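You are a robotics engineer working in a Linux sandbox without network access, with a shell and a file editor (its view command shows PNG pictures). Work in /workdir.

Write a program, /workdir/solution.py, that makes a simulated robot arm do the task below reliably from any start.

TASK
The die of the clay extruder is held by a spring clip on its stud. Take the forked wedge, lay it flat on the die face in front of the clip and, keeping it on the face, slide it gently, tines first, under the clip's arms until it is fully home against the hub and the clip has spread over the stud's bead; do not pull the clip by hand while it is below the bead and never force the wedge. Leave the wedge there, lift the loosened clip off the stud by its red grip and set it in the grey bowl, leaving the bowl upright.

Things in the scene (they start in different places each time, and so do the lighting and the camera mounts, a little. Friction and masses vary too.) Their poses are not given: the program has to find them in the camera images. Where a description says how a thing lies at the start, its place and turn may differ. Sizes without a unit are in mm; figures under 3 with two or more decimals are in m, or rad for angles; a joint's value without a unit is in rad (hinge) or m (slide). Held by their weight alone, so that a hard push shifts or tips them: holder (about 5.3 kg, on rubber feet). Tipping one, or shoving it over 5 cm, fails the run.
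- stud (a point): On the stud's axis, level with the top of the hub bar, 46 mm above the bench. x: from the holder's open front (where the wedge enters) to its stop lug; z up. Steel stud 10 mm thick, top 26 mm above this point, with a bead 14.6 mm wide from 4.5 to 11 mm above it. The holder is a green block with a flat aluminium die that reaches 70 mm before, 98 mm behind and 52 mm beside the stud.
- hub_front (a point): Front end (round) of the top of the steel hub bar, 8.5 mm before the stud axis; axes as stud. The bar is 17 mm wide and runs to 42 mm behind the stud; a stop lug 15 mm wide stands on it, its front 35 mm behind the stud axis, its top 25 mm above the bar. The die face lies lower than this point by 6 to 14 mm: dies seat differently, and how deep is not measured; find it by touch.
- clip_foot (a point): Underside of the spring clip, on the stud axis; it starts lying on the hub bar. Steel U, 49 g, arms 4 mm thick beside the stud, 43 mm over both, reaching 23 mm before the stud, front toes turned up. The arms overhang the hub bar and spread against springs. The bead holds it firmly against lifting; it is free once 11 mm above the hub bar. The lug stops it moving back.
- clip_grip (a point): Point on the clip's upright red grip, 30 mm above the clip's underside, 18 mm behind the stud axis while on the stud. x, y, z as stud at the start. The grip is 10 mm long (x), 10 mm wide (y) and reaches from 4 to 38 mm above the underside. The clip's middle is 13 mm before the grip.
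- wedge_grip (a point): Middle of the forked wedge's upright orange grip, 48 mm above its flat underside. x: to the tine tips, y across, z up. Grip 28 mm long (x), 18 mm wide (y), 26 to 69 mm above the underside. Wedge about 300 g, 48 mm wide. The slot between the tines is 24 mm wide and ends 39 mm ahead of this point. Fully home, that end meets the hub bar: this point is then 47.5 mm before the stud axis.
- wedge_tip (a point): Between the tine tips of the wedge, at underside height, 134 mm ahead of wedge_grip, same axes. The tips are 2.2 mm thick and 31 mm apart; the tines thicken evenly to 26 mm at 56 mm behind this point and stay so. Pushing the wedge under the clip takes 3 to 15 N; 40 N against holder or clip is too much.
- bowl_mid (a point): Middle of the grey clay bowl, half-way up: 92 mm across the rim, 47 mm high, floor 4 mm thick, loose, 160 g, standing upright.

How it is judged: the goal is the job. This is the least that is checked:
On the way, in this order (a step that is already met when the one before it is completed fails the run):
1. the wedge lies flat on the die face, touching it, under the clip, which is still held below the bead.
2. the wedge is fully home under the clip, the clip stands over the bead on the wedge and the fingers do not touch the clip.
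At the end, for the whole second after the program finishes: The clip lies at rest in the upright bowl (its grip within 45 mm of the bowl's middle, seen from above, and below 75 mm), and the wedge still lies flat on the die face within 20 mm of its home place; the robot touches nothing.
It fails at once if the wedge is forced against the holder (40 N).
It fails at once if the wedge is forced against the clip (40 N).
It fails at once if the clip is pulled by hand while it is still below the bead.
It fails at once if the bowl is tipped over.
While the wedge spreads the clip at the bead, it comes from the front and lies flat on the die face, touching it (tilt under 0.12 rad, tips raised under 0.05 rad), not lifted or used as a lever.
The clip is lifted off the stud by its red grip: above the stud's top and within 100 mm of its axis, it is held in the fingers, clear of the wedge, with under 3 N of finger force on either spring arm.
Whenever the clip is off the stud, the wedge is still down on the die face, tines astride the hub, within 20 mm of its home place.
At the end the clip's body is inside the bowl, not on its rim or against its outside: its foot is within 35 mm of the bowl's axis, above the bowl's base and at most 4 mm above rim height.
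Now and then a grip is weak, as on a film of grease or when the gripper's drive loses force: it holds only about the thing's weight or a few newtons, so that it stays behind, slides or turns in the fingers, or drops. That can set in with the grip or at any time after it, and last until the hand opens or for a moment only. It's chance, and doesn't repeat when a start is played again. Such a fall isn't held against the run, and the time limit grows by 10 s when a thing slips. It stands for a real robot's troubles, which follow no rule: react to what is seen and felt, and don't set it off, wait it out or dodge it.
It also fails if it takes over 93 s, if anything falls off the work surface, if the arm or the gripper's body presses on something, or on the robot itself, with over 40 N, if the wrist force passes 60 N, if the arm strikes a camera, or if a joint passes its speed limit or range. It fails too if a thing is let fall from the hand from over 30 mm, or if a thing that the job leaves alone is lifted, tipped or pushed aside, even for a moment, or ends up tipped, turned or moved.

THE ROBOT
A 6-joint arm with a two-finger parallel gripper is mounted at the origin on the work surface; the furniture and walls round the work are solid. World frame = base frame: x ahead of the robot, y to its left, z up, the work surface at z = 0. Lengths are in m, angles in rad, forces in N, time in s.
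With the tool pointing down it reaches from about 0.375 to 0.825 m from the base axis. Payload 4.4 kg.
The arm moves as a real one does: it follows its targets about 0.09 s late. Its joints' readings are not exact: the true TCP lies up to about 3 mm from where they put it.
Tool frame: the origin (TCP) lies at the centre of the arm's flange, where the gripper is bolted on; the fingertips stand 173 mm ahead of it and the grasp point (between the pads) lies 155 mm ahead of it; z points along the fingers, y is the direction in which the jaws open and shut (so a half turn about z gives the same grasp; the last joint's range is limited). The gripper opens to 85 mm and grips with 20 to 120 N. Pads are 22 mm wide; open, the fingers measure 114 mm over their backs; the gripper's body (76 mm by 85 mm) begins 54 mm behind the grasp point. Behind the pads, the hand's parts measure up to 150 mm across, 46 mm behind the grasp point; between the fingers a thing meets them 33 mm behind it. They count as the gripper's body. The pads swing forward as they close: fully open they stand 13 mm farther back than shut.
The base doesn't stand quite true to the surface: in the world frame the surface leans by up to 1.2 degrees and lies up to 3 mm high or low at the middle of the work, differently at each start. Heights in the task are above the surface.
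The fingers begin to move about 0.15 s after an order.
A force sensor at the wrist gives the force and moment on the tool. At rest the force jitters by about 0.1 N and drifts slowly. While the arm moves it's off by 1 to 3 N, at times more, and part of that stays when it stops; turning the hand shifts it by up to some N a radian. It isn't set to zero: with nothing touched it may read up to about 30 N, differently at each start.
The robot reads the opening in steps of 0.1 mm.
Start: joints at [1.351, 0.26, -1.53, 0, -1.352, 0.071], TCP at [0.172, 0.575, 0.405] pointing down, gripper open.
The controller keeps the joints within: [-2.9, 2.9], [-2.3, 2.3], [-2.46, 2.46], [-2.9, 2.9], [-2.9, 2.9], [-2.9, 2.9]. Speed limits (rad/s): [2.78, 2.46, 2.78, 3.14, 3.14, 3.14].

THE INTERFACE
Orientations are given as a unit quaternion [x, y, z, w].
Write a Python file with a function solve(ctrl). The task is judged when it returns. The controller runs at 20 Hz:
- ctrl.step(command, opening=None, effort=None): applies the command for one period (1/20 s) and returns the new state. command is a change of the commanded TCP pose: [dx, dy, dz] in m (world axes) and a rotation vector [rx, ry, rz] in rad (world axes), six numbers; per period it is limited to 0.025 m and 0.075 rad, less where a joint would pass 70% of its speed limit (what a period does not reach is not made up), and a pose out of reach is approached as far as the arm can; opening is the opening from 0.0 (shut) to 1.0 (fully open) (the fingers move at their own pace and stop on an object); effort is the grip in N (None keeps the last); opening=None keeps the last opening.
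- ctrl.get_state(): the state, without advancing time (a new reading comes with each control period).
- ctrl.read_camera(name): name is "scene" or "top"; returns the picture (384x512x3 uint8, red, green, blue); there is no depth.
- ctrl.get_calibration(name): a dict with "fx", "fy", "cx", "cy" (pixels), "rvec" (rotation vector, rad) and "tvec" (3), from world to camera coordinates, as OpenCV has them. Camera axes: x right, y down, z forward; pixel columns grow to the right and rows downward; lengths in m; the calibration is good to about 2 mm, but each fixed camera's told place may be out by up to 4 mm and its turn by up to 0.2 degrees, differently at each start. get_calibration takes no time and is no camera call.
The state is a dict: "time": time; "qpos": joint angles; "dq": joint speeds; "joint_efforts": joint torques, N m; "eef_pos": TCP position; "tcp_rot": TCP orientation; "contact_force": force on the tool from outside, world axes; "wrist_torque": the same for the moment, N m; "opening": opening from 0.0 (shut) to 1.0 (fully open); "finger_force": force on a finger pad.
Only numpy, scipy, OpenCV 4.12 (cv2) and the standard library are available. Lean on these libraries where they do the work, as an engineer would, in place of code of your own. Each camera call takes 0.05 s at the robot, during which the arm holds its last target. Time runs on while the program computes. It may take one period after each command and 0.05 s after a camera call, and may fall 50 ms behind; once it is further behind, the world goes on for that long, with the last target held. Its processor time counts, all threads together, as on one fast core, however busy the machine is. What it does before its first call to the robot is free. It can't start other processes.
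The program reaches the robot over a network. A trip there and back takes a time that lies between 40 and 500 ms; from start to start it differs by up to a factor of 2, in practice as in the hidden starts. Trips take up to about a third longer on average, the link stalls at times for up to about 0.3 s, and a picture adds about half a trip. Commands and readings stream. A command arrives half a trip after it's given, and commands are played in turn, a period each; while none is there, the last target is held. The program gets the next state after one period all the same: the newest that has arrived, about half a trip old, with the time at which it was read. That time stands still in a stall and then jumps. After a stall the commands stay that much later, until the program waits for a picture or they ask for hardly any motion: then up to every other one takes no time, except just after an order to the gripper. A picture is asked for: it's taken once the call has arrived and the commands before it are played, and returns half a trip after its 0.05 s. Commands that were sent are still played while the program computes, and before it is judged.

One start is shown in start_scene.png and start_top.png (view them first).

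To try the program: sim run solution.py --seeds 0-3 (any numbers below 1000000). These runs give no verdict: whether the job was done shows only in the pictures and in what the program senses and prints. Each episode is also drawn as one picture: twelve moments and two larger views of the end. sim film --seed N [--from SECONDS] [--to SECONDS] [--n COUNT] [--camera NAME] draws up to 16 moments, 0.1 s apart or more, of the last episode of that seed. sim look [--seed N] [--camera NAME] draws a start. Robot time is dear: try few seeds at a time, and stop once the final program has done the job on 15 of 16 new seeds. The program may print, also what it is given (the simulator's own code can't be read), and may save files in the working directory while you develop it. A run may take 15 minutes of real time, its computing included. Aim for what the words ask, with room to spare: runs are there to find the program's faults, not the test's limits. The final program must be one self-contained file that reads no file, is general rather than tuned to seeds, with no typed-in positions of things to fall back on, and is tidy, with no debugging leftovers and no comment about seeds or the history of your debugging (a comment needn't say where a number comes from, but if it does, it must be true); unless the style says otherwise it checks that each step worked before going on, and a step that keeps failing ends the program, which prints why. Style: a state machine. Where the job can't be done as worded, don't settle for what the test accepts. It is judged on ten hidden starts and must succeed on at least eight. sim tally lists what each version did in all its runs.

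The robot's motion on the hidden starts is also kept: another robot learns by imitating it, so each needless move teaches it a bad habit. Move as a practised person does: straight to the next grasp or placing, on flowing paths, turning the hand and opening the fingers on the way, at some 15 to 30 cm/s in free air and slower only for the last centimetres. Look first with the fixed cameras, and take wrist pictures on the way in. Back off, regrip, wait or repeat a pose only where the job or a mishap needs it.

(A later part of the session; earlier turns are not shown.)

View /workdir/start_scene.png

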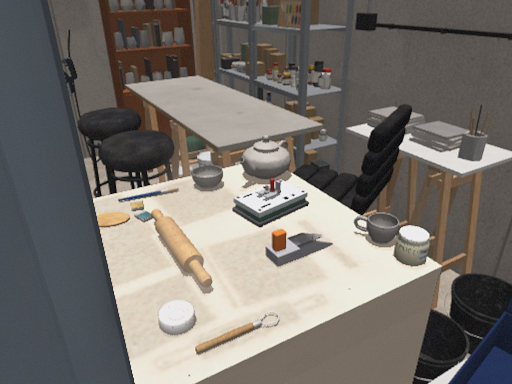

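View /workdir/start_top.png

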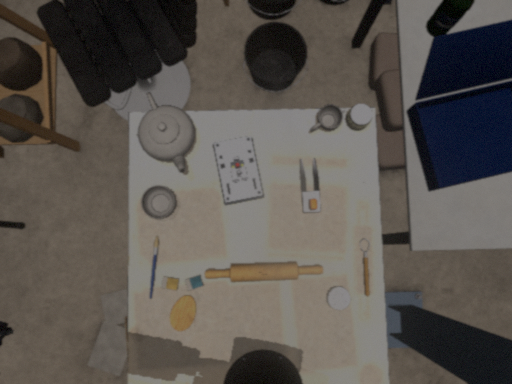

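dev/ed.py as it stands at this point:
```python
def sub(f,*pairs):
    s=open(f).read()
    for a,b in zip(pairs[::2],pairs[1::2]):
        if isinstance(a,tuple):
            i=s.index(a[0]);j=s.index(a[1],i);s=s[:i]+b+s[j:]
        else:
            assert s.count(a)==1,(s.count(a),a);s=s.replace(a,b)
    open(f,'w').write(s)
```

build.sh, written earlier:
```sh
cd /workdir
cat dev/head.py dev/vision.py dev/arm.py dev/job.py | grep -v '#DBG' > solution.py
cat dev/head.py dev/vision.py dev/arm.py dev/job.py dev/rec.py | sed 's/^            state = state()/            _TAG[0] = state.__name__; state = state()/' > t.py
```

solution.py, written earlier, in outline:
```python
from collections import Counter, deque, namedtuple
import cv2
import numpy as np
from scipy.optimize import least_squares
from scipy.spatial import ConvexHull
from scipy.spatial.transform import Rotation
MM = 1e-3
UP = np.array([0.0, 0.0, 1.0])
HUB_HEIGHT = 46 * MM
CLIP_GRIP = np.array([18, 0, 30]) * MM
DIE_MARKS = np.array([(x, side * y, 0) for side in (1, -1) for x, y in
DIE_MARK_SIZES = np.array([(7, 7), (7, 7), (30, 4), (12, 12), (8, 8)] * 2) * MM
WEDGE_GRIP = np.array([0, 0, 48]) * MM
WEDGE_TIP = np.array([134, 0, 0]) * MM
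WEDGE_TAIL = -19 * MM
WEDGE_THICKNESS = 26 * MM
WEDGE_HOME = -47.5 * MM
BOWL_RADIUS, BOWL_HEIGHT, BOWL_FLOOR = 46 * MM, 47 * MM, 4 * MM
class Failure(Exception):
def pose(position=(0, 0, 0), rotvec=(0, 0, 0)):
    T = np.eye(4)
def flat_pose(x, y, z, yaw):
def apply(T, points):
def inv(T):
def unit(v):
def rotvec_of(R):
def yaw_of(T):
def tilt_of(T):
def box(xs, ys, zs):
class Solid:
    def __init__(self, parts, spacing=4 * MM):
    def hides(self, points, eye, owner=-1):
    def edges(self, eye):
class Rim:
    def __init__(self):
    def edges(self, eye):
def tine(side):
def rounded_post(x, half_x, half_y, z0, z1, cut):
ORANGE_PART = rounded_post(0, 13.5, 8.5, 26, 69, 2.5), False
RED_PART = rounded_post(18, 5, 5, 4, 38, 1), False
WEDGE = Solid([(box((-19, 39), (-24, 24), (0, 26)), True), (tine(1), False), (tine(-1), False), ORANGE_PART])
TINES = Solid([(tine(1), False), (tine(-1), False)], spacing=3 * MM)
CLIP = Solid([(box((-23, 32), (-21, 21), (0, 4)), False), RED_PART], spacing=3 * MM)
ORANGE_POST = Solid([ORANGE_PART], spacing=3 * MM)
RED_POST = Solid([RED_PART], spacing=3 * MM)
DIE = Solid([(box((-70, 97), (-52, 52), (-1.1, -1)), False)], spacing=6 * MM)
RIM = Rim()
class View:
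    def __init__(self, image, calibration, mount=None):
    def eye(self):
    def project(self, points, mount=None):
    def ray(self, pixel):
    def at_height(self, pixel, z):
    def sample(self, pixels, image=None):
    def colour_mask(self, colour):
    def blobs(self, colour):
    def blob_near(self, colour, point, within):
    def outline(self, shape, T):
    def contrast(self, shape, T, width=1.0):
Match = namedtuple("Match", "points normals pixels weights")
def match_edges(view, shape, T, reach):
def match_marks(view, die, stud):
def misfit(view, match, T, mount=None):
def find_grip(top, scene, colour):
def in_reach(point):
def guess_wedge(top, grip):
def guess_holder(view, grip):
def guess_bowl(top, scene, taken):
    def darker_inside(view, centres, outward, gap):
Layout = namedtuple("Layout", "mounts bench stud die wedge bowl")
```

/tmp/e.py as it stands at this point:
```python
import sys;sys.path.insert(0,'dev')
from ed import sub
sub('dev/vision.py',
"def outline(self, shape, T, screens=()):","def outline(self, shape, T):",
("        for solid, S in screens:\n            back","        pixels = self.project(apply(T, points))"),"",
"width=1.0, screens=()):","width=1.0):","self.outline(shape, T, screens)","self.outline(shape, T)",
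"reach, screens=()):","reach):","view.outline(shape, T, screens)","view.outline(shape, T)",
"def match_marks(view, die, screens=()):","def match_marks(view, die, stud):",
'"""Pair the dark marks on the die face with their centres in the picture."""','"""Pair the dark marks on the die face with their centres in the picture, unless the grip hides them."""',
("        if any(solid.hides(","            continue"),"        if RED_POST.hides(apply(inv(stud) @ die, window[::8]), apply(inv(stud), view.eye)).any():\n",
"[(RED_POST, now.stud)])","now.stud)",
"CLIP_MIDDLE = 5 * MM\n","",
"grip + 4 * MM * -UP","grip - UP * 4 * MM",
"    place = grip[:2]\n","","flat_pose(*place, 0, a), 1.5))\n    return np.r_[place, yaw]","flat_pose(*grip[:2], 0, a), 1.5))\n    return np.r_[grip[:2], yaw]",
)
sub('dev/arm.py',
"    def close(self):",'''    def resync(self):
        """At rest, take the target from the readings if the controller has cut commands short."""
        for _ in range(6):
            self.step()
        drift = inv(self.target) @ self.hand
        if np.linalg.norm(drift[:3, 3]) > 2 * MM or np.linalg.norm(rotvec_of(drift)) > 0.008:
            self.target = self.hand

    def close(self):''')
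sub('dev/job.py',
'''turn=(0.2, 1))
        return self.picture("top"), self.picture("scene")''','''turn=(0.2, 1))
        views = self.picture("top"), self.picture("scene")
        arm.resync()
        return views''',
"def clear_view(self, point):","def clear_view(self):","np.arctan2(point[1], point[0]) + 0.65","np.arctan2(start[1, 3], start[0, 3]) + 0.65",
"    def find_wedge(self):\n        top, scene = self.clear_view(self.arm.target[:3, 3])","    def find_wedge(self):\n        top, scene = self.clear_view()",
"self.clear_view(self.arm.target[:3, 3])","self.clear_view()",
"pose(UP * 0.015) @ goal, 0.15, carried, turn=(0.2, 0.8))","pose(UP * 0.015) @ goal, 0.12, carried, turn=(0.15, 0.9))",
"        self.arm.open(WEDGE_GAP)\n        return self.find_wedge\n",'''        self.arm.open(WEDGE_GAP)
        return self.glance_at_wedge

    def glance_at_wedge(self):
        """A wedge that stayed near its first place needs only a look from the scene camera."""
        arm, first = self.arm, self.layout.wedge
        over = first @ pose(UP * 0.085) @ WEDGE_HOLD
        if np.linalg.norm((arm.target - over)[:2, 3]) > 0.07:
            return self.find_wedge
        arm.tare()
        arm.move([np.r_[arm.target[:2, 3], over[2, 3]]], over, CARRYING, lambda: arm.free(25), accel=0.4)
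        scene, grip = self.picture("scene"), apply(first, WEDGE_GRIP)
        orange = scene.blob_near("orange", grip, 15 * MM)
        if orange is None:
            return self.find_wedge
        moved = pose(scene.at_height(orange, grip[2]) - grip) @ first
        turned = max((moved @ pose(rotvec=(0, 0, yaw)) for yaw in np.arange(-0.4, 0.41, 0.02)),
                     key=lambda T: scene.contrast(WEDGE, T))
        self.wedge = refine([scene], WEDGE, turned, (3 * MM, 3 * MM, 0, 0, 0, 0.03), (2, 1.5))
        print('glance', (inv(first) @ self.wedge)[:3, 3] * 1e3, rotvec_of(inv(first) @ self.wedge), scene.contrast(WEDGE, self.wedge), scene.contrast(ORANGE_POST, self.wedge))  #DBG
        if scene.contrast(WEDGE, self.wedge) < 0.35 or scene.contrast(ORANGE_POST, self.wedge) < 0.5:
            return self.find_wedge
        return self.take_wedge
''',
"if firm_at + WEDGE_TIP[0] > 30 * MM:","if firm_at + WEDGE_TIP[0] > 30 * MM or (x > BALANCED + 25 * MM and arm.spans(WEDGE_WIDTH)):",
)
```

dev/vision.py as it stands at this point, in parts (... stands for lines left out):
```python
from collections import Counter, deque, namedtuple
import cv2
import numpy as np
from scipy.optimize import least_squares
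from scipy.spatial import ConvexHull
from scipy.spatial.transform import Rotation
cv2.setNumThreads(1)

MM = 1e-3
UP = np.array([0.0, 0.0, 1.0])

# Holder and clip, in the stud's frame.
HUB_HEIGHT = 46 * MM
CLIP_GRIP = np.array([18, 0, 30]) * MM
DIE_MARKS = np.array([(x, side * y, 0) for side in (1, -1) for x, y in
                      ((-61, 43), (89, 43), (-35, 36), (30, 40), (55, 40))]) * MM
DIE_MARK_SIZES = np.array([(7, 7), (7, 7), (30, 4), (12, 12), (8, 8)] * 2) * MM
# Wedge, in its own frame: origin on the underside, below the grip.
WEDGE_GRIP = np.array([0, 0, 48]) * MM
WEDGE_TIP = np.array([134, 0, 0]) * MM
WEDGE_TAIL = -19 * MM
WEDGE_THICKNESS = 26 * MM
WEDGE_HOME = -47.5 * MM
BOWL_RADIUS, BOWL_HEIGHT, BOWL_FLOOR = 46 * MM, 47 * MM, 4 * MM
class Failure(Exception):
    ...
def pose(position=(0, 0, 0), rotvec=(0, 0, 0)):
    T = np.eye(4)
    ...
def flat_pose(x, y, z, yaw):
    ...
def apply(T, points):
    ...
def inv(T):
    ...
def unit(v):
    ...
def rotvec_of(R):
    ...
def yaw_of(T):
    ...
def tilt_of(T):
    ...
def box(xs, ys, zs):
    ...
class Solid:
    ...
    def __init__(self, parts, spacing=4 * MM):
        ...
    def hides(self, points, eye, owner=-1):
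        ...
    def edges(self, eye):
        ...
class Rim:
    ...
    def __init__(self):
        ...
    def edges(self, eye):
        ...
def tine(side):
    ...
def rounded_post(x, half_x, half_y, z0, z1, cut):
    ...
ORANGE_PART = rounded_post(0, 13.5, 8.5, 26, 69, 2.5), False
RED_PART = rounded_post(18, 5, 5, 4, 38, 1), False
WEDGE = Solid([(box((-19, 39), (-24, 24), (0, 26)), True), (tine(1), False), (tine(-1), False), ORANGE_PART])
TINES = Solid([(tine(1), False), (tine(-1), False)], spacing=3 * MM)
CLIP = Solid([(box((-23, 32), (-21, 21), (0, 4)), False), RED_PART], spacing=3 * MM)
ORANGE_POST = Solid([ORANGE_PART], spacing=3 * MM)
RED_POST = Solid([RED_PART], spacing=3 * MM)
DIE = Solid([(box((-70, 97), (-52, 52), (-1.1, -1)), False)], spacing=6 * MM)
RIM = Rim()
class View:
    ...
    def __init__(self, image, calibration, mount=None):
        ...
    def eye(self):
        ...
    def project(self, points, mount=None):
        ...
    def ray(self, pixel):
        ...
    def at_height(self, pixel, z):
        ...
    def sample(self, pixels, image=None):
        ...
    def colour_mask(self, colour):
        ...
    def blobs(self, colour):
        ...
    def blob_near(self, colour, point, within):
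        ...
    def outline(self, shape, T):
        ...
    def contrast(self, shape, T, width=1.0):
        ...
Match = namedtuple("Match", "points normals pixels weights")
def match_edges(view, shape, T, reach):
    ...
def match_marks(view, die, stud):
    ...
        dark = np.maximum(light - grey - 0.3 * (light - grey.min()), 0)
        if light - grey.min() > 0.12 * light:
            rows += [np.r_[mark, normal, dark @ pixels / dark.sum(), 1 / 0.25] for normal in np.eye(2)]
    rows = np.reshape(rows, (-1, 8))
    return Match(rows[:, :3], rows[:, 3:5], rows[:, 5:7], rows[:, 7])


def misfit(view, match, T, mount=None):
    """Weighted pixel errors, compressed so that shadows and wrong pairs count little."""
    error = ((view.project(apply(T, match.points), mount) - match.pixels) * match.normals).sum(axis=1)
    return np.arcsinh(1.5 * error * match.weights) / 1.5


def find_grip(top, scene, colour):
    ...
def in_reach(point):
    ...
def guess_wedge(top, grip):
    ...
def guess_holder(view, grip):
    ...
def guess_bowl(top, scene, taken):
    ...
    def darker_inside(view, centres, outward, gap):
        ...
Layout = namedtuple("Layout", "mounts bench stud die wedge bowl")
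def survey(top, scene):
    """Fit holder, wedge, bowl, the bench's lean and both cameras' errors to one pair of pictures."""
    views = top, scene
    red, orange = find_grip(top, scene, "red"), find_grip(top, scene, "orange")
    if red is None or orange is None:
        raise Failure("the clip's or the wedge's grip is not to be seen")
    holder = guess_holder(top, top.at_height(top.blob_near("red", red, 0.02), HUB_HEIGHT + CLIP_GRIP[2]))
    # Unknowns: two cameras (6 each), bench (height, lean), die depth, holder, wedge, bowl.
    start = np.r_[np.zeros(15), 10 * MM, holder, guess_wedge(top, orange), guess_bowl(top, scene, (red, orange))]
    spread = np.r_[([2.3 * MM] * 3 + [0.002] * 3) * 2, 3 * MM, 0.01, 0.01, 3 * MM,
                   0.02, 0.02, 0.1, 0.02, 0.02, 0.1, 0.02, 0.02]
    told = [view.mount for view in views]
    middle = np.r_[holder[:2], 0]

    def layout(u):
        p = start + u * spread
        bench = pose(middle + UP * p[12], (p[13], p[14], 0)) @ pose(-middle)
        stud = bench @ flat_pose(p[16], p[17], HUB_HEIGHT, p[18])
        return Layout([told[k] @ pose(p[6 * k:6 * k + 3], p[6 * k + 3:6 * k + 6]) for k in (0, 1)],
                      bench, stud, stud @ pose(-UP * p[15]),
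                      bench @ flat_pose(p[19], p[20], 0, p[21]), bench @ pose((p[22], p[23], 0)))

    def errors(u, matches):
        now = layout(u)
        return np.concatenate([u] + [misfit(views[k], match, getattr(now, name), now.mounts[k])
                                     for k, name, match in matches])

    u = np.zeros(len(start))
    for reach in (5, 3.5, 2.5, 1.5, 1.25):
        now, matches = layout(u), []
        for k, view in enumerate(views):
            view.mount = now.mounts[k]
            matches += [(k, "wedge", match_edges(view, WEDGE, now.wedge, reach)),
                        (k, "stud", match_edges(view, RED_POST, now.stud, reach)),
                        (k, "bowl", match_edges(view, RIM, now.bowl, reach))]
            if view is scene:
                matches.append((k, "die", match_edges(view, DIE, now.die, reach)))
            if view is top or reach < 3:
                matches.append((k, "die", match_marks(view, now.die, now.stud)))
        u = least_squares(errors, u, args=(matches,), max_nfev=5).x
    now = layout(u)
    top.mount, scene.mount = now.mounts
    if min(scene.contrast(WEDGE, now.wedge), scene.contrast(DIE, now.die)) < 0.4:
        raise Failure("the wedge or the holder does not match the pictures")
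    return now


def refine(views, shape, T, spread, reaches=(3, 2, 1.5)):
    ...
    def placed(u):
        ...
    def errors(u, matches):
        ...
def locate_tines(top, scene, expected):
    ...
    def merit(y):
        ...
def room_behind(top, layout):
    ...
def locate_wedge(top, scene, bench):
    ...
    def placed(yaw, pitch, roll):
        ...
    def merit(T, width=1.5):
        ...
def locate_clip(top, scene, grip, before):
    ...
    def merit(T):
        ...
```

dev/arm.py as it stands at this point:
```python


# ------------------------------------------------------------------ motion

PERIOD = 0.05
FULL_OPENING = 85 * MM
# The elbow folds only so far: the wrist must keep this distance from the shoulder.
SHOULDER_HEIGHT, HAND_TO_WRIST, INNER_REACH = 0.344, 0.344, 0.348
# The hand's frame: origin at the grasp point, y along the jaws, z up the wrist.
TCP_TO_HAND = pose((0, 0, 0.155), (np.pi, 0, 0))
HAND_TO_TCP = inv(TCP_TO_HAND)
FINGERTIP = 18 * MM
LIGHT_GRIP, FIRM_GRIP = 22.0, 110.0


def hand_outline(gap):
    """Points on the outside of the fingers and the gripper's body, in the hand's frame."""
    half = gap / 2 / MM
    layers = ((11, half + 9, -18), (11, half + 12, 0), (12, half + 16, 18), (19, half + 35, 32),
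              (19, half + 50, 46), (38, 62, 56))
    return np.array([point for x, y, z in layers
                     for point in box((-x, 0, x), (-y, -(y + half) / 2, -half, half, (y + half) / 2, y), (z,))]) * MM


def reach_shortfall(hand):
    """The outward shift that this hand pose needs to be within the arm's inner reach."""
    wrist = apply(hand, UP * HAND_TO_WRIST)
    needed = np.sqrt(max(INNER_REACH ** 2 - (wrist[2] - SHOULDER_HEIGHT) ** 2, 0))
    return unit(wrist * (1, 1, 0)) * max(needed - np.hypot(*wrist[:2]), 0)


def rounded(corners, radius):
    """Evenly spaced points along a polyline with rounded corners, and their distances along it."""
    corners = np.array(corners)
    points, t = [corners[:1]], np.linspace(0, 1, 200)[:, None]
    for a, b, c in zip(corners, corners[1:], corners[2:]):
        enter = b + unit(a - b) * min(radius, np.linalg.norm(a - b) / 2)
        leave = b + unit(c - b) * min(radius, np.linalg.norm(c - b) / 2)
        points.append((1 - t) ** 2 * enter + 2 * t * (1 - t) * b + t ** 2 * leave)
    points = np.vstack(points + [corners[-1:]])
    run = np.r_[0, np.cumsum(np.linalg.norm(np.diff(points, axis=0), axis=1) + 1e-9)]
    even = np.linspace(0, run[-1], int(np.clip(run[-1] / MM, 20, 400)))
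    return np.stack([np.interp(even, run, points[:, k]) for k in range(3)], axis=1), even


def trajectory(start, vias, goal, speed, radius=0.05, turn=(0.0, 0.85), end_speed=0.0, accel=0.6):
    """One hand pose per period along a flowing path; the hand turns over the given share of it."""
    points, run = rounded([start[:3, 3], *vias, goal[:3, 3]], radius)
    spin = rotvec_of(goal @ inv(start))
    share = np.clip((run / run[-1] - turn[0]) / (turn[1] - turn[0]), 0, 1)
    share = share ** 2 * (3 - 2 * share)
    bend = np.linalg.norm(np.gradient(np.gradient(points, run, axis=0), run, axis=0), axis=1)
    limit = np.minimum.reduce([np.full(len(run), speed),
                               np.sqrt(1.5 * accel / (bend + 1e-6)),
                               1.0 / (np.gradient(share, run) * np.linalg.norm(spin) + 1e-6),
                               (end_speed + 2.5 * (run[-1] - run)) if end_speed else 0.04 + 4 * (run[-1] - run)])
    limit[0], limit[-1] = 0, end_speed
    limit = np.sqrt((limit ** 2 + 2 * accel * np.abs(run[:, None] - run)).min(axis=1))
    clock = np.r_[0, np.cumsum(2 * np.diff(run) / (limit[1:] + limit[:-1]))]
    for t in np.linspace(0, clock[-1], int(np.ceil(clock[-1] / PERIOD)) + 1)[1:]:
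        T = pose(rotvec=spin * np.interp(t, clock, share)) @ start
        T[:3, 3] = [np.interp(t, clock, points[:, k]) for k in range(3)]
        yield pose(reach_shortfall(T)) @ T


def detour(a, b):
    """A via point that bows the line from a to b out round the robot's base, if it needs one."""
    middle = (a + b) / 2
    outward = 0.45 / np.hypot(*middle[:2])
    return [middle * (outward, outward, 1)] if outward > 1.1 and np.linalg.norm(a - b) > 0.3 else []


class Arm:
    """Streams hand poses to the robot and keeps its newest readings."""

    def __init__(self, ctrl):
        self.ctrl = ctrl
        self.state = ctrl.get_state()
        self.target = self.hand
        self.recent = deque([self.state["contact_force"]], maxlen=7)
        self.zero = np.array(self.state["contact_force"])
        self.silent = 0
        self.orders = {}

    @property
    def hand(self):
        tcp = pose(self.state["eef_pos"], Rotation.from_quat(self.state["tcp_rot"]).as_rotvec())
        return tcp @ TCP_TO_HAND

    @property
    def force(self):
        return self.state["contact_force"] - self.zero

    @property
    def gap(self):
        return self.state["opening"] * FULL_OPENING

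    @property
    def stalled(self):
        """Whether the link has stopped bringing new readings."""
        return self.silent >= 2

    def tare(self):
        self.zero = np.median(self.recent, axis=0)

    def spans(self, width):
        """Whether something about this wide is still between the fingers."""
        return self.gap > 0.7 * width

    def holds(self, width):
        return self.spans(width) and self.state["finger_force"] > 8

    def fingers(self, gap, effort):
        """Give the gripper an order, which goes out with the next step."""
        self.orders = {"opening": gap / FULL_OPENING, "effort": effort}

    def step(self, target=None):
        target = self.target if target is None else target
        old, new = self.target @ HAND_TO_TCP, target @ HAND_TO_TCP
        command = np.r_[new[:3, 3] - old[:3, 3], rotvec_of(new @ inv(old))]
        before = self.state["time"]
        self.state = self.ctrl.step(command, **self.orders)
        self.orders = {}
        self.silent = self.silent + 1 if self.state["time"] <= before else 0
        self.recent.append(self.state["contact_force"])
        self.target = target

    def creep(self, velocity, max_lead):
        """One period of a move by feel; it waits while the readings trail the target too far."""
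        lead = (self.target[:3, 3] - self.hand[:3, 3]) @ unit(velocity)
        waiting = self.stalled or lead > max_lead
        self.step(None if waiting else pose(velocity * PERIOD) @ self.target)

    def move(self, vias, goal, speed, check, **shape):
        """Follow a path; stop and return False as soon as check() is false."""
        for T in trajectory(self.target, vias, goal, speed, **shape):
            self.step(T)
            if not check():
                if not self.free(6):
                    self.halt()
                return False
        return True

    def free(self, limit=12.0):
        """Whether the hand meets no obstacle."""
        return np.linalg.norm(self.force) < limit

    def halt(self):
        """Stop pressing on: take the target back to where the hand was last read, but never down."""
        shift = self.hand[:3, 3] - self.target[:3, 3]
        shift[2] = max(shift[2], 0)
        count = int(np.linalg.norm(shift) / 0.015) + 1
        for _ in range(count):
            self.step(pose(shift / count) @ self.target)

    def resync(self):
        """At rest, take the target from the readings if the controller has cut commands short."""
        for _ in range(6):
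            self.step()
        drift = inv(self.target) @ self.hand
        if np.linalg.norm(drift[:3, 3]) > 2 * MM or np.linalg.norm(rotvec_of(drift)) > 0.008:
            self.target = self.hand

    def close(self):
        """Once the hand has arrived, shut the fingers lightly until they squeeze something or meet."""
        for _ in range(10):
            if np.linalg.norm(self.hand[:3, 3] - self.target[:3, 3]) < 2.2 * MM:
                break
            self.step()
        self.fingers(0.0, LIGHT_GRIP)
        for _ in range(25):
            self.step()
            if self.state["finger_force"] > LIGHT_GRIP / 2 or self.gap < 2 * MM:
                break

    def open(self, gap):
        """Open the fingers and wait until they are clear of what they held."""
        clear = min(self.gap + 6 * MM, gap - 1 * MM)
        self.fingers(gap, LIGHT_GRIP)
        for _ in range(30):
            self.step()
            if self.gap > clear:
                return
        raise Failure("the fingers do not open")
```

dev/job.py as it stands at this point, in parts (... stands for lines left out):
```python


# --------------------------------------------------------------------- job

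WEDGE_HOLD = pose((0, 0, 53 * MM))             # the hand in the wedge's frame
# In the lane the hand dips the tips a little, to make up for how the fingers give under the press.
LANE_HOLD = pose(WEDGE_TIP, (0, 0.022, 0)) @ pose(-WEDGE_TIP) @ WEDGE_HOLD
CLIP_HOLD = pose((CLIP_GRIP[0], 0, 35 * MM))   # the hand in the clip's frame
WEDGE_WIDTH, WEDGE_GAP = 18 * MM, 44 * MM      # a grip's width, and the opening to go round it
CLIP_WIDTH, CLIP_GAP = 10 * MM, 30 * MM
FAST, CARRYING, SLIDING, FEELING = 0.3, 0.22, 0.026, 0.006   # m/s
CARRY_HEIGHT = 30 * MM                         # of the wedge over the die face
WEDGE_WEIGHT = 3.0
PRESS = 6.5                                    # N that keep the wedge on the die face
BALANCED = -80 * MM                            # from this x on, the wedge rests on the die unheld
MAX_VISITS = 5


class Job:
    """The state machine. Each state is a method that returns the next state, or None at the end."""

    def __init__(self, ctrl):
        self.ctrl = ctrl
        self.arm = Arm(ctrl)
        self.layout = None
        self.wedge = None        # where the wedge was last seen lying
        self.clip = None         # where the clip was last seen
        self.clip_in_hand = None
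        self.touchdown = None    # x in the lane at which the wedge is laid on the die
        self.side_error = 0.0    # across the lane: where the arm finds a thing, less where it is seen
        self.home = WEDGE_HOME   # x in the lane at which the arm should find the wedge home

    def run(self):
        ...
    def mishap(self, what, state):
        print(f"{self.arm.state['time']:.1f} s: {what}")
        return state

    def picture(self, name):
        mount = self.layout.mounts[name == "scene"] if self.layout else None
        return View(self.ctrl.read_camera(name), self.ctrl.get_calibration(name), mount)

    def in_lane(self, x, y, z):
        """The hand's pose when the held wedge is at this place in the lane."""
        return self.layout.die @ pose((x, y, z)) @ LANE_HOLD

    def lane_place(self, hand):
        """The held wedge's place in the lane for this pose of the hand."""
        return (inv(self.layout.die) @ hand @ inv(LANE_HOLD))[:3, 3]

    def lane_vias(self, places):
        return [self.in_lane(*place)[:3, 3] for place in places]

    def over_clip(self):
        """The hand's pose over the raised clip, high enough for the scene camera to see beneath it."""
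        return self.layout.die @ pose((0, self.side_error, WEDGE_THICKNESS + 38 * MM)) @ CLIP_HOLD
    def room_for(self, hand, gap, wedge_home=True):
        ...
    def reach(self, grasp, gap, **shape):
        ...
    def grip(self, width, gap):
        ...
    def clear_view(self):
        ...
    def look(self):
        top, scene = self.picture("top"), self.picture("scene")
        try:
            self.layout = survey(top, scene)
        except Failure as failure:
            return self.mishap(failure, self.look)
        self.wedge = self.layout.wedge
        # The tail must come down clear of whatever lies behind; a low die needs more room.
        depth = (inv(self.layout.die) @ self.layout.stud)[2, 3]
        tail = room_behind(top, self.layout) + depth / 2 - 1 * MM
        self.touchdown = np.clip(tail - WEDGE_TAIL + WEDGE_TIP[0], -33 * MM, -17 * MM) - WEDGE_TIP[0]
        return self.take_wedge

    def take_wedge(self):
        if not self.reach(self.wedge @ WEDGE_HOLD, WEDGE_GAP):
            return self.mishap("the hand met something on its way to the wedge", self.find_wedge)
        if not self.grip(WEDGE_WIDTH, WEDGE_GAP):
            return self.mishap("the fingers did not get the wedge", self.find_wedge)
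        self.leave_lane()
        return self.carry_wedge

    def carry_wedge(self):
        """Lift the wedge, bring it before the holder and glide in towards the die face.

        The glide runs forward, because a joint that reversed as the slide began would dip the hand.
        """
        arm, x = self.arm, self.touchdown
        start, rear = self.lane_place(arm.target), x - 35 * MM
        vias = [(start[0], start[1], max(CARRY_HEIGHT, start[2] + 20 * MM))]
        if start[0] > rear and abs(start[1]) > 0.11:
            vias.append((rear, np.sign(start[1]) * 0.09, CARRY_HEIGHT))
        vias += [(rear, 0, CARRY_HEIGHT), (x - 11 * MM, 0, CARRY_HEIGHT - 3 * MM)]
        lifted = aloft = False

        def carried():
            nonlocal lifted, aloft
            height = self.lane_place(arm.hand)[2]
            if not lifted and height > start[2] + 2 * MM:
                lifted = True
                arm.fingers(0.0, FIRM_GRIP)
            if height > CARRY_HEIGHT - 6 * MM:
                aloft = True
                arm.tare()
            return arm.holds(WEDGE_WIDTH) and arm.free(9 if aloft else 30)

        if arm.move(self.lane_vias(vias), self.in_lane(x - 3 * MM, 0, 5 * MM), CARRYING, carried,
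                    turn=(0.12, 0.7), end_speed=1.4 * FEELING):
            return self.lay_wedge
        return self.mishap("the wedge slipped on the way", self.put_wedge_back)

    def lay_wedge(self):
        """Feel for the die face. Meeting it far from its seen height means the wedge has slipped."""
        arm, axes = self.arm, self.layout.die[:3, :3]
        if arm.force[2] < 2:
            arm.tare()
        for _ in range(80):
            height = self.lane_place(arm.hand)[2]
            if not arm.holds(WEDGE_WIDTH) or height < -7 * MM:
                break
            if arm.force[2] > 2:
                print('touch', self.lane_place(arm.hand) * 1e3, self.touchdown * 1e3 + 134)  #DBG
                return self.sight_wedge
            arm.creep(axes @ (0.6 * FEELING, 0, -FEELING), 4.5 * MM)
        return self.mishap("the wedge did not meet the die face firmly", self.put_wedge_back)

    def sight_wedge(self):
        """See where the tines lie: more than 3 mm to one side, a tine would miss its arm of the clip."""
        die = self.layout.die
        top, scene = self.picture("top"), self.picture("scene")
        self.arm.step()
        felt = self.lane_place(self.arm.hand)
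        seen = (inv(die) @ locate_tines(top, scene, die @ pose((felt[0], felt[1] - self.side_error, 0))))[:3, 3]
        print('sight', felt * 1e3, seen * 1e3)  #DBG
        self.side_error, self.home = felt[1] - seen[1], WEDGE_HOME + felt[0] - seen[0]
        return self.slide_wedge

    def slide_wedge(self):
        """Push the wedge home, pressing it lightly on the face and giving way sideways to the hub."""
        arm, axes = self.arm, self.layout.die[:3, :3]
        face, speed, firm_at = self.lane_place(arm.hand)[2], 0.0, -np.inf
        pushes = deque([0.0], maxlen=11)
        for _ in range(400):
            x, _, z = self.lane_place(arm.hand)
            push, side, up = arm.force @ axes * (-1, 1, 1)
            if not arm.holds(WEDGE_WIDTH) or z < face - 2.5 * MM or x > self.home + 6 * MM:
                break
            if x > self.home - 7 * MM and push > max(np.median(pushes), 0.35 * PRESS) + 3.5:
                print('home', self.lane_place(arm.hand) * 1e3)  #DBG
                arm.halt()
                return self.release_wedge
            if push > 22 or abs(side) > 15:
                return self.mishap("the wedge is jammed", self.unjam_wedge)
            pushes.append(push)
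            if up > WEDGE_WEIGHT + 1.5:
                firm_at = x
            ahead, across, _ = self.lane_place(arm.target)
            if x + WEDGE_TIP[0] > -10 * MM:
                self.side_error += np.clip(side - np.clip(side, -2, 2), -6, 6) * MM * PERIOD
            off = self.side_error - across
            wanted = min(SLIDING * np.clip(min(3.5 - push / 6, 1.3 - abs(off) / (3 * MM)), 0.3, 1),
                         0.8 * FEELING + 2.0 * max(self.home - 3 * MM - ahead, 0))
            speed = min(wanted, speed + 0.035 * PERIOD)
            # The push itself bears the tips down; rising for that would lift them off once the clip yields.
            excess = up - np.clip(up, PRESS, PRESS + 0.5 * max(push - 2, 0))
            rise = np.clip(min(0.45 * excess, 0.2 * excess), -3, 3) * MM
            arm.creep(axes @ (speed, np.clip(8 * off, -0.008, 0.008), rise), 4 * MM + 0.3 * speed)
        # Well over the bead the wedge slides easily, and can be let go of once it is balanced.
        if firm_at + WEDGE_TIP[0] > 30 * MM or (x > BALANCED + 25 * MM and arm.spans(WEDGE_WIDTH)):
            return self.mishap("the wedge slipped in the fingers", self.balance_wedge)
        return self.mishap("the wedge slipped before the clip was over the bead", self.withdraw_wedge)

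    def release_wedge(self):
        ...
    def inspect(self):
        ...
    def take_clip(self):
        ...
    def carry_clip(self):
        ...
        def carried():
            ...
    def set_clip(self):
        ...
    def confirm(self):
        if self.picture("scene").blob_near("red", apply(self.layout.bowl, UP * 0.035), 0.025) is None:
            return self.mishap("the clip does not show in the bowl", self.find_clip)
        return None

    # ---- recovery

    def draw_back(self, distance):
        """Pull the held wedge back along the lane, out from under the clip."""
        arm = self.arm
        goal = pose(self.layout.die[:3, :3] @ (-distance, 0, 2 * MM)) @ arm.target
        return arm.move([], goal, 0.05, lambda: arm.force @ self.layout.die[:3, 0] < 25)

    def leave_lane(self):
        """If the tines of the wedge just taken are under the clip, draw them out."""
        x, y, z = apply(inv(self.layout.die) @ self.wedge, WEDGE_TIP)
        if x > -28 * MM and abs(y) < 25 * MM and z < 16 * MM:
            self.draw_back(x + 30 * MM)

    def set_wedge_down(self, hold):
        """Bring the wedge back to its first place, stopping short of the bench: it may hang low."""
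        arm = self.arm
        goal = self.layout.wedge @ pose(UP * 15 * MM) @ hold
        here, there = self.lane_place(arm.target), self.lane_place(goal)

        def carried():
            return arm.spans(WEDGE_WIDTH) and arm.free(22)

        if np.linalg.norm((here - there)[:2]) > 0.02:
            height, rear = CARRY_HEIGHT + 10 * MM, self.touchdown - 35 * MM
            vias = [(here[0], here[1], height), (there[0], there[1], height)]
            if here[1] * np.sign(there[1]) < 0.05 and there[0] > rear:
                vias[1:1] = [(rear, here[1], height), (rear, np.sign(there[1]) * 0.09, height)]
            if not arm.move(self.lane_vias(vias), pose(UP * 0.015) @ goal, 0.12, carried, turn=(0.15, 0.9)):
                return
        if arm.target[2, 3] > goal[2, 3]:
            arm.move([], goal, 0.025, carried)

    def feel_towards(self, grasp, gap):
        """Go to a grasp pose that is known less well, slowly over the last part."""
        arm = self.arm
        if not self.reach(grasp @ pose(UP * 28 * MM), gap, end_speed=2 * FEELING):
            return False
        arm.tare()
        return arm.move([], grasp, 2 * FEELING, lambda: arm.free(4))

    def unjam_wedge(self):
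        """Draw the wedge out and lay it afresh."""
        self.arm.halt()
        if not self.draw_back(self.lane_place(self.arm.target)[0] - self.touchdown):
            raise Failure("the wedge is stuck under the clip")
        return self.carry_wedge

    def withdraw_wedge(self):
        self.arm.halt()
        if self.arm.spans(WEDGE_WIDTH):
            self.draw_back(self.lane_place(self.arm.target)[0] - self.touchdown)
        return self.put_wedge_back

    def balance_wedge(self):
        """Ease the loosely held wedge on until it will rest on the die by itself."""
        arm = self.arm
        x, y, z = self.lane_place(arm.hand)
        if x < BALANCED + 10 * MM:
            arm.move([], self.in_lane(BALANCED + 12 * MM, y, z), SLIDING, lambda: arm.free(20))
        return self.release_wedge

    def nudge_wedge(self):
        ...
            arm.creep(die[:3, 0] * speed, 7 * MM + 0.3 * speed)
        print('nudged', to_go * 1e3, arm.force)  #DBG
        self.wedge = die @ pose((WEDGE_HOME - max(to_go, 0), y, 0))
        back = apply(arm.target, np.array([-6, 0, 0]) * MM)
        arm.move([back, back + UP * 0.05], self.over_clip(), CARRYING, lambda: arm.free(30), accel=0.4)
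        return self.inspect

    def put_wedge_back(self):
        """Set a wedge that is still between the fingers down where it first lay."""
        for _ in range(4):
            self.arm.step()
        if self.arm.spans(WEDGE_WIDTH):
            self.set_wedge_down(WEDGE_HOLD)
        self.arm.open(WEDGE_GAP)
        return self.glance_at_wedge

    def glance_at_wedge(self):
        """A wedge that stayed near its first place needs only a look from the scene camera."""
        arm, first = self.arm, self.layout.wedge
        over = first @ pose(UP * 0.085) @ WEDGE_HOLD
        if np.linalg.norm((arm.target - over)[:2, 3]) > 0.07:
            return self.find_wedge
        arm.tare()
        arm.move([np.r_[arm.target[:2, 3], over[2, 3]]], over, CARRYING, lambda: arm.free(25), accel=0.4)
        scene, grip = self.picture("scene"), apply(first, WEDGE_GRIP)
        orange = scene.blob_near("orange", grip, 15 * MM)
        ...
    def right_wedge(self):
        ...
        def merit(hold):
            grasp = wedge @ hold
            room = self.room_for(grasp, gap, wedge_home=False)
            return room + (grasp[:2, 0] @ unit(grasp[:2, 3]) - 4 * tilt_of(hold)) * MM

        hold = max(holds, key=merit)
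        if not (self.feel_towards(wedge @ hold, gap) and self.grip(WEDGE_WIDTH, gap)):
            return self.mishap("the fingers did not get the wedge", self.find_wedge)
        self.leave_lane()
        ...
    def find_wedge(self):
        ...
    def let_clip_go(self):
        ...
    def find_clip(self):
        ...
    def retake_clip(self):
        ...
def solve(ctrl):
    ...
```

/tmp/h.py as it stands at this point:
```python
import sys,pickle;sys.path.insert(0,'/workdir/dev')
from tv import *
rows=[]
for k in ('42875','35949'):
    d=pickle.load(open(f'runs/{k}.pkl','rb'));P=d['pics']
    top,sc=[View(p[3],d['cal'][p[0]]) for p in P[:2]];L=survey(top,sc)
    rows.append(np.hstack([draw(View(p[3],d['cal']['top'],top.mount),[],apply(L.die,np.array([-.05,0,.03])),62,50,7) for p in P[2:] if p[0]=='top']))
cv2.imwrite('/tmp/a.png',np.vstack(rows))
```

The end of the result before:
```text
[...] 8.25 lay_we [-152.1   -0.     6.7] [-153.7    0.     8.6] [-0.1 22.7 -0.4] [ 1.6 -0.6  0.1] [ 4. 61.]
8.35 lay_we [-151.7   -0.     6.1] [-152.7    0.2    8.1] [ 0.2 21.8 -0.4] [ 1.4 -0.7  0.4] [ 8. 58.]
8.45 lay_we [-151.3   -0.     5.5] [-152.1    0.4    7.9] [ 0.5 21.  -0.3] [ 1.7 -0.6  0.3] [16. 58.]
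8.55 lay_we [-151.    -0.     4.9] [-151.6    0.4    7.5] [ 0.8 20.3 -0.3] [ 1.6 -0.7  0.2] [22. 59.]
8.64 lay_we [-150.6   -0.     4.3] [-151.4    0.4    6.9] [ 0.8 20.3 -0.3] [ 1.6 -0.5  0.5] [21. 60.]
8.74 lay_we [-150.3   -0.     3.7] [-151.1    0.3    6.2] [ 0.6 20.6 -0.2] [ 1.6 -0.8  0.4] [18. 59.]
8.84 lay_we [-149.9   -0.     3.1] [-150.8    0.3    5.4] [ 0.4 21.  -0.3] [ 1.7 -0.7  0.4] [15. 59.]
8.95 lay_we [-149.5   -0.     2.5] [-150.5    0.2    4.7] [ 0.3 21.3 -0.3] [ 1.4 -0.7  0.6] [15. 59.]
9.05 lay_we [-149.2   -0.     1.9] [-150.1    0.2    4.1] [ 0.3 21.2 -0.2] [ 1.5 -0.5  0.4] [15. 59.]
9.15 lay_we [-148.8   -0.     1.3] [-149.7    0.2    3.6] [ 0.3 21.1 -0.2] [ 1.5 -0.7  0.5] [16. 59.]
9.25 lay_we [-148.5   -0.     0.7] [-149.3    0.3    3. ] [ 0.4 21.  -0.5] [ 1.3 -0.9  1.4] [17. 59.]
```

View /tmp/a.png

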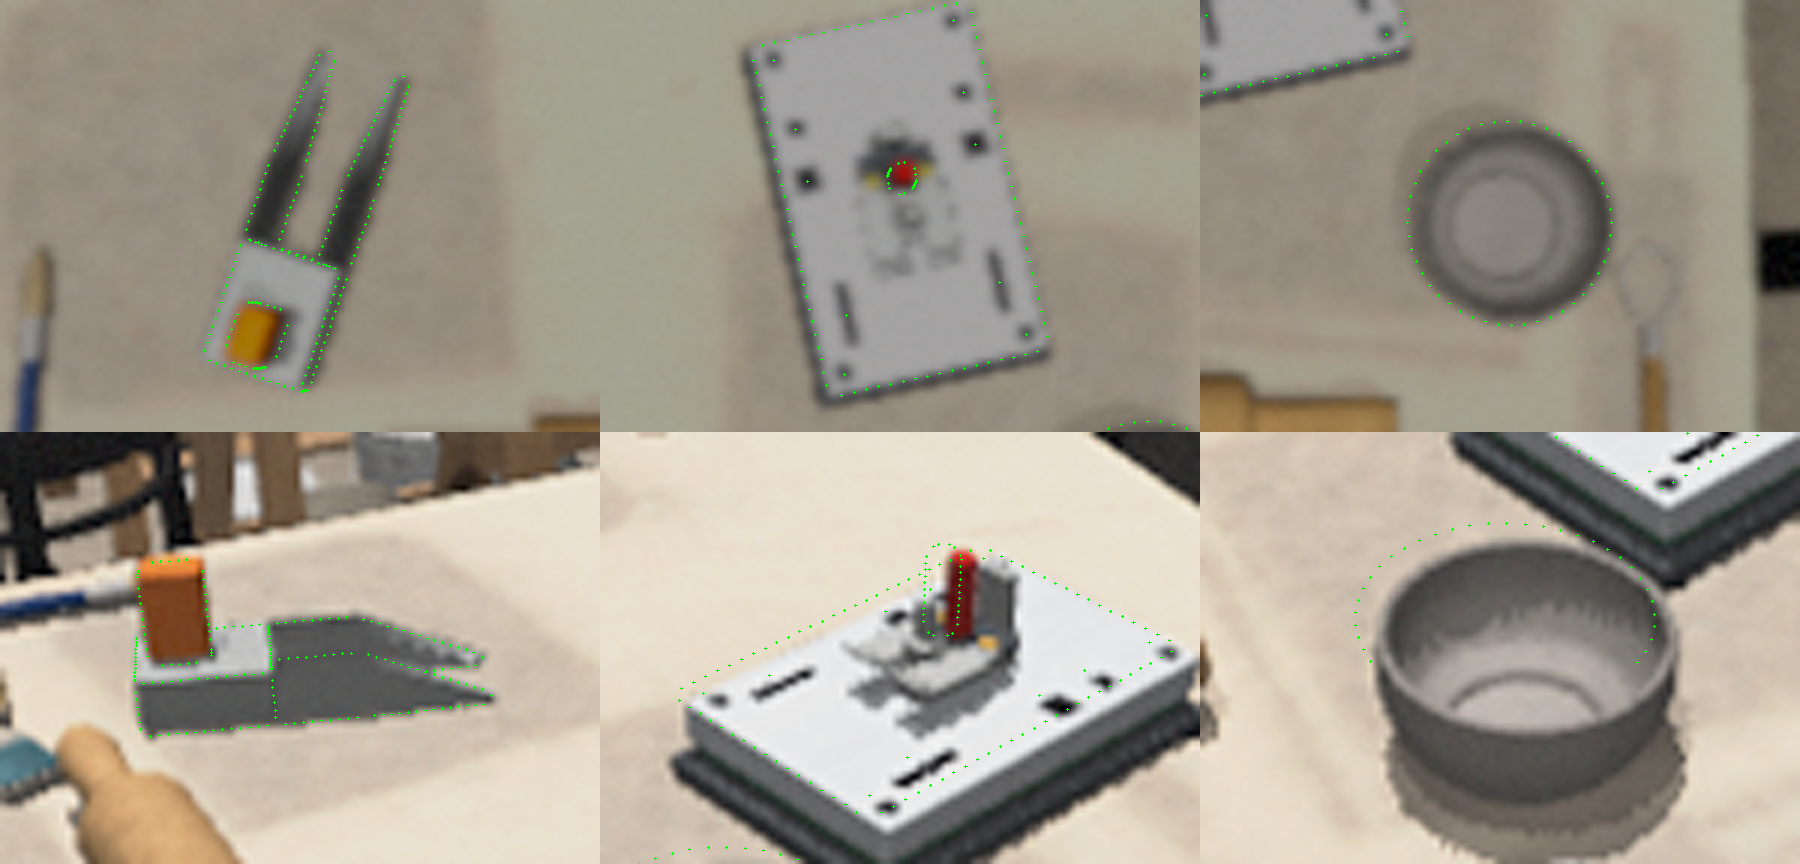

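```bash
cd /workdir; cat > /tmp/e.py <<'E'
import sys;sys.path.insert(0,'dev')
from ed import sub
sub('dev/vision.py',
"def misfit(",'''def match_grip(view, colour, centre, seen_at):
    """Pair the centre of a grip with the centre of its patch of colour."""
    pixel = view.blob_near(colour, seen_at, 0.02)
    return Match(np.array([centre] * 2), np.eye(2), np.array([pixel] * 2), np.full(2, 3.0))


def misfit(''',
("    u = np.zeros(len(start))\n","    now = layout(u)\n    top.mount"),'''    # The grips' colours first bring the scene camera into agreement with the top one.
    now = layout(np.zeros(len(start)))
    matches = [(0, "die", match_marks(top, now.die, now.stud)),
               (0, "wedge", match_grip(top, "orange", WEDGE_GRIP + UP * 15 * MM, orange)),
               (1, "wedge", match_grip(scene, "orange", WEDGE_GRIP, orange)),
               (1, "stud", match_grip(scene, "red", CLIP_GRIP - UP * 9 * MM, red))]
    u = least_squares(errors, np.zeros(len(start)), args=(matches,), max_nfev=15).x
    for reach in (3.5, 3, 2.5, 1.5, 1.25):
        now, matches = layout(u), []
        for k, view in enumerate(views):
            view.mount = now.mounts[k]
            matches += [(k, "wedge", match_edges(view, WEDGE, now.wedge, reach)),
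                        (k, "stud", match_edges(view, RED_POST, now.stud, reach)),
                        (k, "bowl", match_edges(view, RIM, now.bowl, reach)),
                        (k, "die", match_marks(view, now.die, now.stud))]
        matches.append((1, "die", match_edges(scene, DIE, now.die, reach)))
        u = least_squares(errors, u, args=(matches,), max_nfev=5).x
''',
"scene.contrast(DIE, now.die)) < 0.4:","scene.contrast(DIE, now.die)) < 0.42:",
"CLIP_GRIP = np.array([18, 0, 30]) * MM\n","CLIP_GRIP = np.array([18, 0, 30]) * MM\nCLIP_TOES = -23 * MM\n")
sub('dev/arm.py',
("    def creep(","    def move("),'''    def feel(self, target, max_lead):
        """One small step of a move by feel; it waits while the readings trail the target too far."""
        lead = (self.target - self.hand)[:3, 3] @ unit((target - self.target)[:3, 3])
        self.step(None if self.stalled or lead > max_lead else target)

    def creep(self, velocity, max_lead):
        self.feel(pose(velocity * PERIOD) @ self.target, max_lead)

''')
sub('dev/job.py',
("# In the lane the hand dips","CLIP_HOLD"),"",
"BALANCED =",'''DIP = 0.022                                    # the hand dips the tips, since the fingers give under the press
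LEVELLING = 1.6                                # rad per m of sliding, after a steeper landing
GLIDE = 0.6                                    # forward travel per unit of descent onto the face
BALANCED =''',
"class Job:",'''def dipped(pitch):
    """The wedge's pose when it is turned about its tips, tail up."""
    return pose(WEDGE_TIP, (0, pitch, 0)) @ pose(-WEDGE_TIP)


def plan_landing(depth, behind):
    """Where (x in the lane) and how steeply the wedge comes down on a die that lies this deep.

    It lands flat, before the clip. If the rolling pin (its near side at x = behind) leaves no room
    for that, it lands as close to the clip as the tips pass under the toes, with its tail raised.
    """
    behind, radius = behind + 2.5 * MM, 26 * MM
    last = CLIP_TOES - 2 * MM + GLIDE * (depth - 5 * MM)
    x = np.clip(behind - WEDGE_TAIL + WEDGE_TIP[0], CLIP_TOES - 10 * MM, last) - WEDGE_TIP[0]
    overlap = np.clip(behind - (x + WEDGE_TAIL), 0, radius)
    tail_height = radius + np.sqrt(overlap * (2 * radius - overlap)) - (HUB_HEIGHT - depth)
    return x, np.clip(tail_height / (WEDGE_TIP[0] - WEDGE_TAIL), DIP, 0.11)


class Job:''',
"        self.side_error = 0.0 ","        self.landing_dip = DIP\n        self.side_error = 0.0 ",
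("    def in_lane(","    def lane_vias"),'''    def dip_at(self, x):
        return max(self.landing_dip - LEVELLING * max(x - self.touchdown, 0), DIP)

    def in_lane(self, x, y, z):
        """The hand's pose when the held wedge is at this place in the lane, its tips at height z."""
        return self.layout.die @ pose((x, y, z)) @ dipped(self.dip_at(x)) @ WEDGE_HOLD

    def lane_place(self, hand):
        """The held wedge's place in the lane for this pose of the hand."""
        local = inv(self.layout.die) @ hand
        return (local - dipped(-np.arcsin(local[2, 0])) @ WEDGE_HOLD)[:3, 3]

''',
("        # The tail must come down","        return self.take_wedge"),'''        depth = (inv(self.layout.die) @ self.layout.stud)[2, 3]
        self.touchdown, self.landing_dip = plan_landing(depth, room_behind(top, self.layout))
''',
("        vias = [(start[0], start[1], max(","        lifted = aloft"),'''        places = [(rear, 0, CARRY_HEIGHT), (x - 11 * MM, 0, CARRY_HEIGHT - 3 * MM)]
        if start[0] > rear and abs(start[1]) > 0.11:
            places.insert(0, (rear, np.sign(start[1]) * 0.09, CARRY_HEIGHT))
        vias = [arm.target[:3, 3] + UP * max(CARRY_HEIGHT - start[2], 3 * MM)] + self.lane_vias(places)
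''',
"arm.move(self.lane_vias(vias), self.in_lane(x - 3 * MM, 0, 5 * MM), CARRYING","arm.move(vias, self.in_lane(x - GLIDE * 5 * MM, 0, 5 * MM), CARRYING",
"(0.6 * FEELING, 0, -FEELING)","(GLIDE * FEELING, 0, -FEELING)",
"self.touchdown * 1e3 + 134)","self.touchdown * 1e3 + 134, self.landing_dip)",
"        seen = (inv(die) @ locate_tines(top, scene, die @ pose((felt[0], felt[1] - self.side_error, 0))))[:3, 3]\n",
"        slope = dipped(self.dip_at(felt[0]) - DIP)\n        expected = die @ pose((felt[0], felt[1] - self.side_error, 0)) @ slope\n        seen = (inv(die) @ locate_tines(top, scene, expected) @ inv(slope))[:3, 3]\n",
"ahead, across, _ = self.lane_place(arm.target)","aim = self.lane_place(arm.target)","self.side_error - across","self.side_error - aim[1]","3 * MM - ahead, 0)","3 * MM - aim[0], 0)",
"            arm.creep(axes @ (speed, np.clip(8 * off, -0.008, 0.008), rise), 4 * MM + 0.3 * speed)",
"            velocity = np.array([speed, np.clip(8 * off, -0.008, 0.008), rise])\n            arm.feel(self.in_lane(*(aim + velocity * PERIOD)), 4 * MM + 0.3 * speed)",
"self.withdraw_wedge)","self.put_wedge_back)",
("    def draw_back","    def set_wedge_down"),'''    def draws_freely(self):
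        return self.arm.force @ self.layout.die[:3, 0] < 25

    def back_out(self):
        """If the held wedge is low in the lane, take it back the way it came in."""
        x, y, z = self.lane_place(self.arm.target)
        if x < self.touchdown - 10 * MM or abs(y) > 15 * MM or z > 20 * MM:
            return
        if x > self.touchdown + 2 * MM:
            if not self.arm.move([], self.in_lane(self.touchdown, y, z + 1 * MM), 0.04, self.draws_freely):
                raise Failure("the wedge is stuck under the clip")
        self.arm.move(self.lane_vias([(self.touchdown - 6 * MM, y, max(z, 0) + 6 * MM)]),
                      self.in_lane(self.touchdown - 12 * MM, y, CARRY_HEIGHT), 0.05, self.draws_freely)

    def leave_lane(self):
        """If the tines of the wedge just taken are under the clip, draw them out."""
        die = self.layout.die
        x, y, z = apply(inv(die) @ self.wedge, WEDGE_TIP)
        if x > CLIP_TOES - 4 * MM and abs(y) < 25 * MM and z < 18 * MM:
            shift = die[:3, :3] @ (CLIP_TOES - 5 * MM - x, 0, 2 * MM)
            self.arm.move([], pose(shift) @ self.arm.target, 0.05, self.draws_freely)

''',
("    def unjam_wedge","    def balance_wedge"),'''    def unjam_wedge(self):
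        """Draw the wedge out and lay it afresh."""
        self.arm.halt()
        self.back_out()
        return self.carry_wedge

''',
("    def put_wedge_back","    def glance_at"),'''    def put_wedge_back(self):
        """Set a wedge that still hangs in the fingers down where it first lay."""
        arm = self.arm
        for _ in range(6):
            arm.step()
        over_its_place = np.linalg.norm((arm.target - self.wedge)[:2, 3]) < 0.03
        weight = (self.unloaded - np.median(list(arm.recent)[-3:], axis=0))[2]
        if arm.spans(WEDGE_WIDTH) and (weight > WEDGE_WEIGHT / 2 or not over_its_place):
            self.back_out()
            self.set_wedge_down(WEDGE_HOLD)
        arm.open(WEDGE_GAP)
        return self.glance_at_wedge

''',
"        self.leave_lane()\n        return self.carry_wedge","        self.unloaded = self.arm.zero\n        self.leave_lane()\n        return self.carry_wedge",
"        self.clip_in_hand = None\n","        self.clip_in_hand = None\n        self.unloaded = None     # the wrist's reading just before the wedge was gripped\n",
)
E
python3 /tmp/e.py; sh dev/build.sh; cat > /tmp/rob.py <<'E'
import sys,pickle,glob,time;sys.path.insert(0,'/workdir')
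from solution import *
np.set_printoptions(precision=1,suppress=True,linewidth=200)
rng=np.random.default_rng(0);S=[]
for f in sorted(glob.glob('data/*.pkl')):d=pickle.load(open(f,'rb'));S.append((f,[(d[n][0],d[n+'_cal']) for n in('top','scene')]))
for k in '45823 13327 55156 63001 58051 90080'.split():d=pickle.load(open(f'runs/{k}.pkl','rb'));S.append((k,[(p[3],d['cal'][p[0]]) for p in d['pics'][:2]]))
for f,P in S:
    V=[View(*p) for p in P];L0=survey(*V);ref=lambda L,V:np.array([v.project(apply(T,np.array([[0,0,0],[.08,0,0.]]))) for v in V for T in(L.die,L.wedge,L.bowl)])[:,:,:]
    r0=ref(L0,V);x,a=plan_landing((inv(L0.die)@L0.stud)[2,3],room_behind(V[0],L0));out=[];c=V[1].contrast(DIE,L0.die),V[1].contrast(WEDGE,L0.wedge)
    for i in range(8):
        V=[View(*p) for p in P]
        for v in V:v.mount=v.mount@pose(rng.uniform(-1,1,3)*.004,rng.uniform(-1,1,3)*.0035)
        try:L=survey(*V);out.append(np.abs(ref(L,V)-r0)[[0,1,3,4]].max())
        except Failure as e:out.append(-1)
    print(f,np.array(out),'land %.1f %.3f'%(x*1e3+134,a),'contrast %.2f %.2f'%c,'lean',rotvec_of(L0.bench)*1e3,'depth %.1f'%((inv(L0.die)@L0.stud)[2,3]*1e3))
E
OMP_NUM_THREADS=1 python3 /tmp/rob.py
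```

```text
data/s0.pkl [0.1 0.  0.1 0.1 0.1 0.1 0.1 0.1] land -33.0 0.022 contrast 0.60 0.59 lean [10.  1.  0.] depth 11.6
data/s1.pkl [0.1 0.1 0.2 0.1 0.1 0.1 0.1 0.1] land -26.0 0.022 contrast 0.62 0.65 lean [11.4 12.2  0. ] depth 6.7
data/s10.pkl [0.1 0.2 0.1 0.1 0.1 0.1 0.1 0. ] land -33.0 0.022 contrast 0.58 0.67 lean [10.4 10.9  0. ] depth 8.6
data/s11.pkl [0.1 0.2 0.1 0.1 0.1 0.1 0.  0.2] land -33.0 0.022 contrast 0.59 0.57 lean [-5.8 -1.2  0. ] depth 5.7
data/s2.pkl [0.1 0.1 0.  0.  0.1 0.1 0.3 0.1] land -33.0 0.022 contrast 0.64 0.57 lean [17.3 -3.5  0. ] depth 10.1
data/s3.pkl [0.1 0.1 0.1 0.1 0.1 0.1 0.1 0. ] land -33.0 0.022 contrast 0.62 0.72 lean [  7.2 -16.5   0. ] depth 6.2
data/s4.pkl [0.1 0.1 0.1 0.  0.  0.  0.1 0. ] land -33.0 0.022 contrast 0.69 0.66 lean [4.8 7.7 0. ] depth 9.4
data/s5.pkl [0.1 0.1 0.1 0.1 0.1 0.1 0.1 0.1] land -33.0 0.022 contrast 0.65 0.73 lean [20.8 -2.5  0. ] depth 4.8
data/s6.pkl [0.1 0.1 0.  0.1 0.1 0.1 0.1 0.1] land -33.0 0.022 contrast 0.59 0.64 lean [ 7.4 11.3  0. ] depth 13.2
data/s7.pkl [0.1 0.1 0.  0.1 0.  0.1 0.  0.1] land -33.0 0.022 contrast 0.62 0.70 lean [22.7 -8.6  0. ] depth 6.8
data/s8.pkl [0.  0.1 0.1 0.  0.1 0.  0.  0.1] land -22.0 0.022 contrast 0.66 0.67 lean [3.5 0.3 0. ] depth 10.3
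data/s9.pkl [0.2 0.2 0.1 0.2 0.2 0.  0.2 0.1] land -33.0 0.022 contrast 0.63 0.68 lean [-7.5 12.2  0. ] depth 9.9
45823 [0.1 0.1 0.1 0.1 0.1 0.  0.  0. ] land -33.0 0.022 contrast 0.65 0.66 lean [-1.6 10.2  0. ] depth 12.5
13327 [0.1 0.  0.  0.  0.  0.1 0.1 0.2] land -33.0 0.022 contrast 0.63 0.68 lean [ -5.4 -16.3   0. ] depth 6.8
55156 [0.1 0.  0.  0.  0.  0.  0.1 0. ] land -21.4 0.072 contrast 0.64 0.66 lean [13.1  1.   0. ] depth 11.0
63001 [0.1 0.1 0.3 0.1 0.1 0.3 0.1 0.1] land -33.0 0.022 contrast 0.65 0.65 lean [  9. -17.   0.] depth 10.7
58051 [0.1 0.  0.1 0.  0.1 0.1 0.1 0. ] land -33.0 0.022 contrast 0.60 0.69 lean [13.1 11.9  0. ] depth 8.5
90080 [0.  0.1 0.1 0.  0.1 0.  0.1 0.1] land -33.0 0.022 contrast 0.62 0.69 lean [3.8 8.1 0. ] depth 7.8
```

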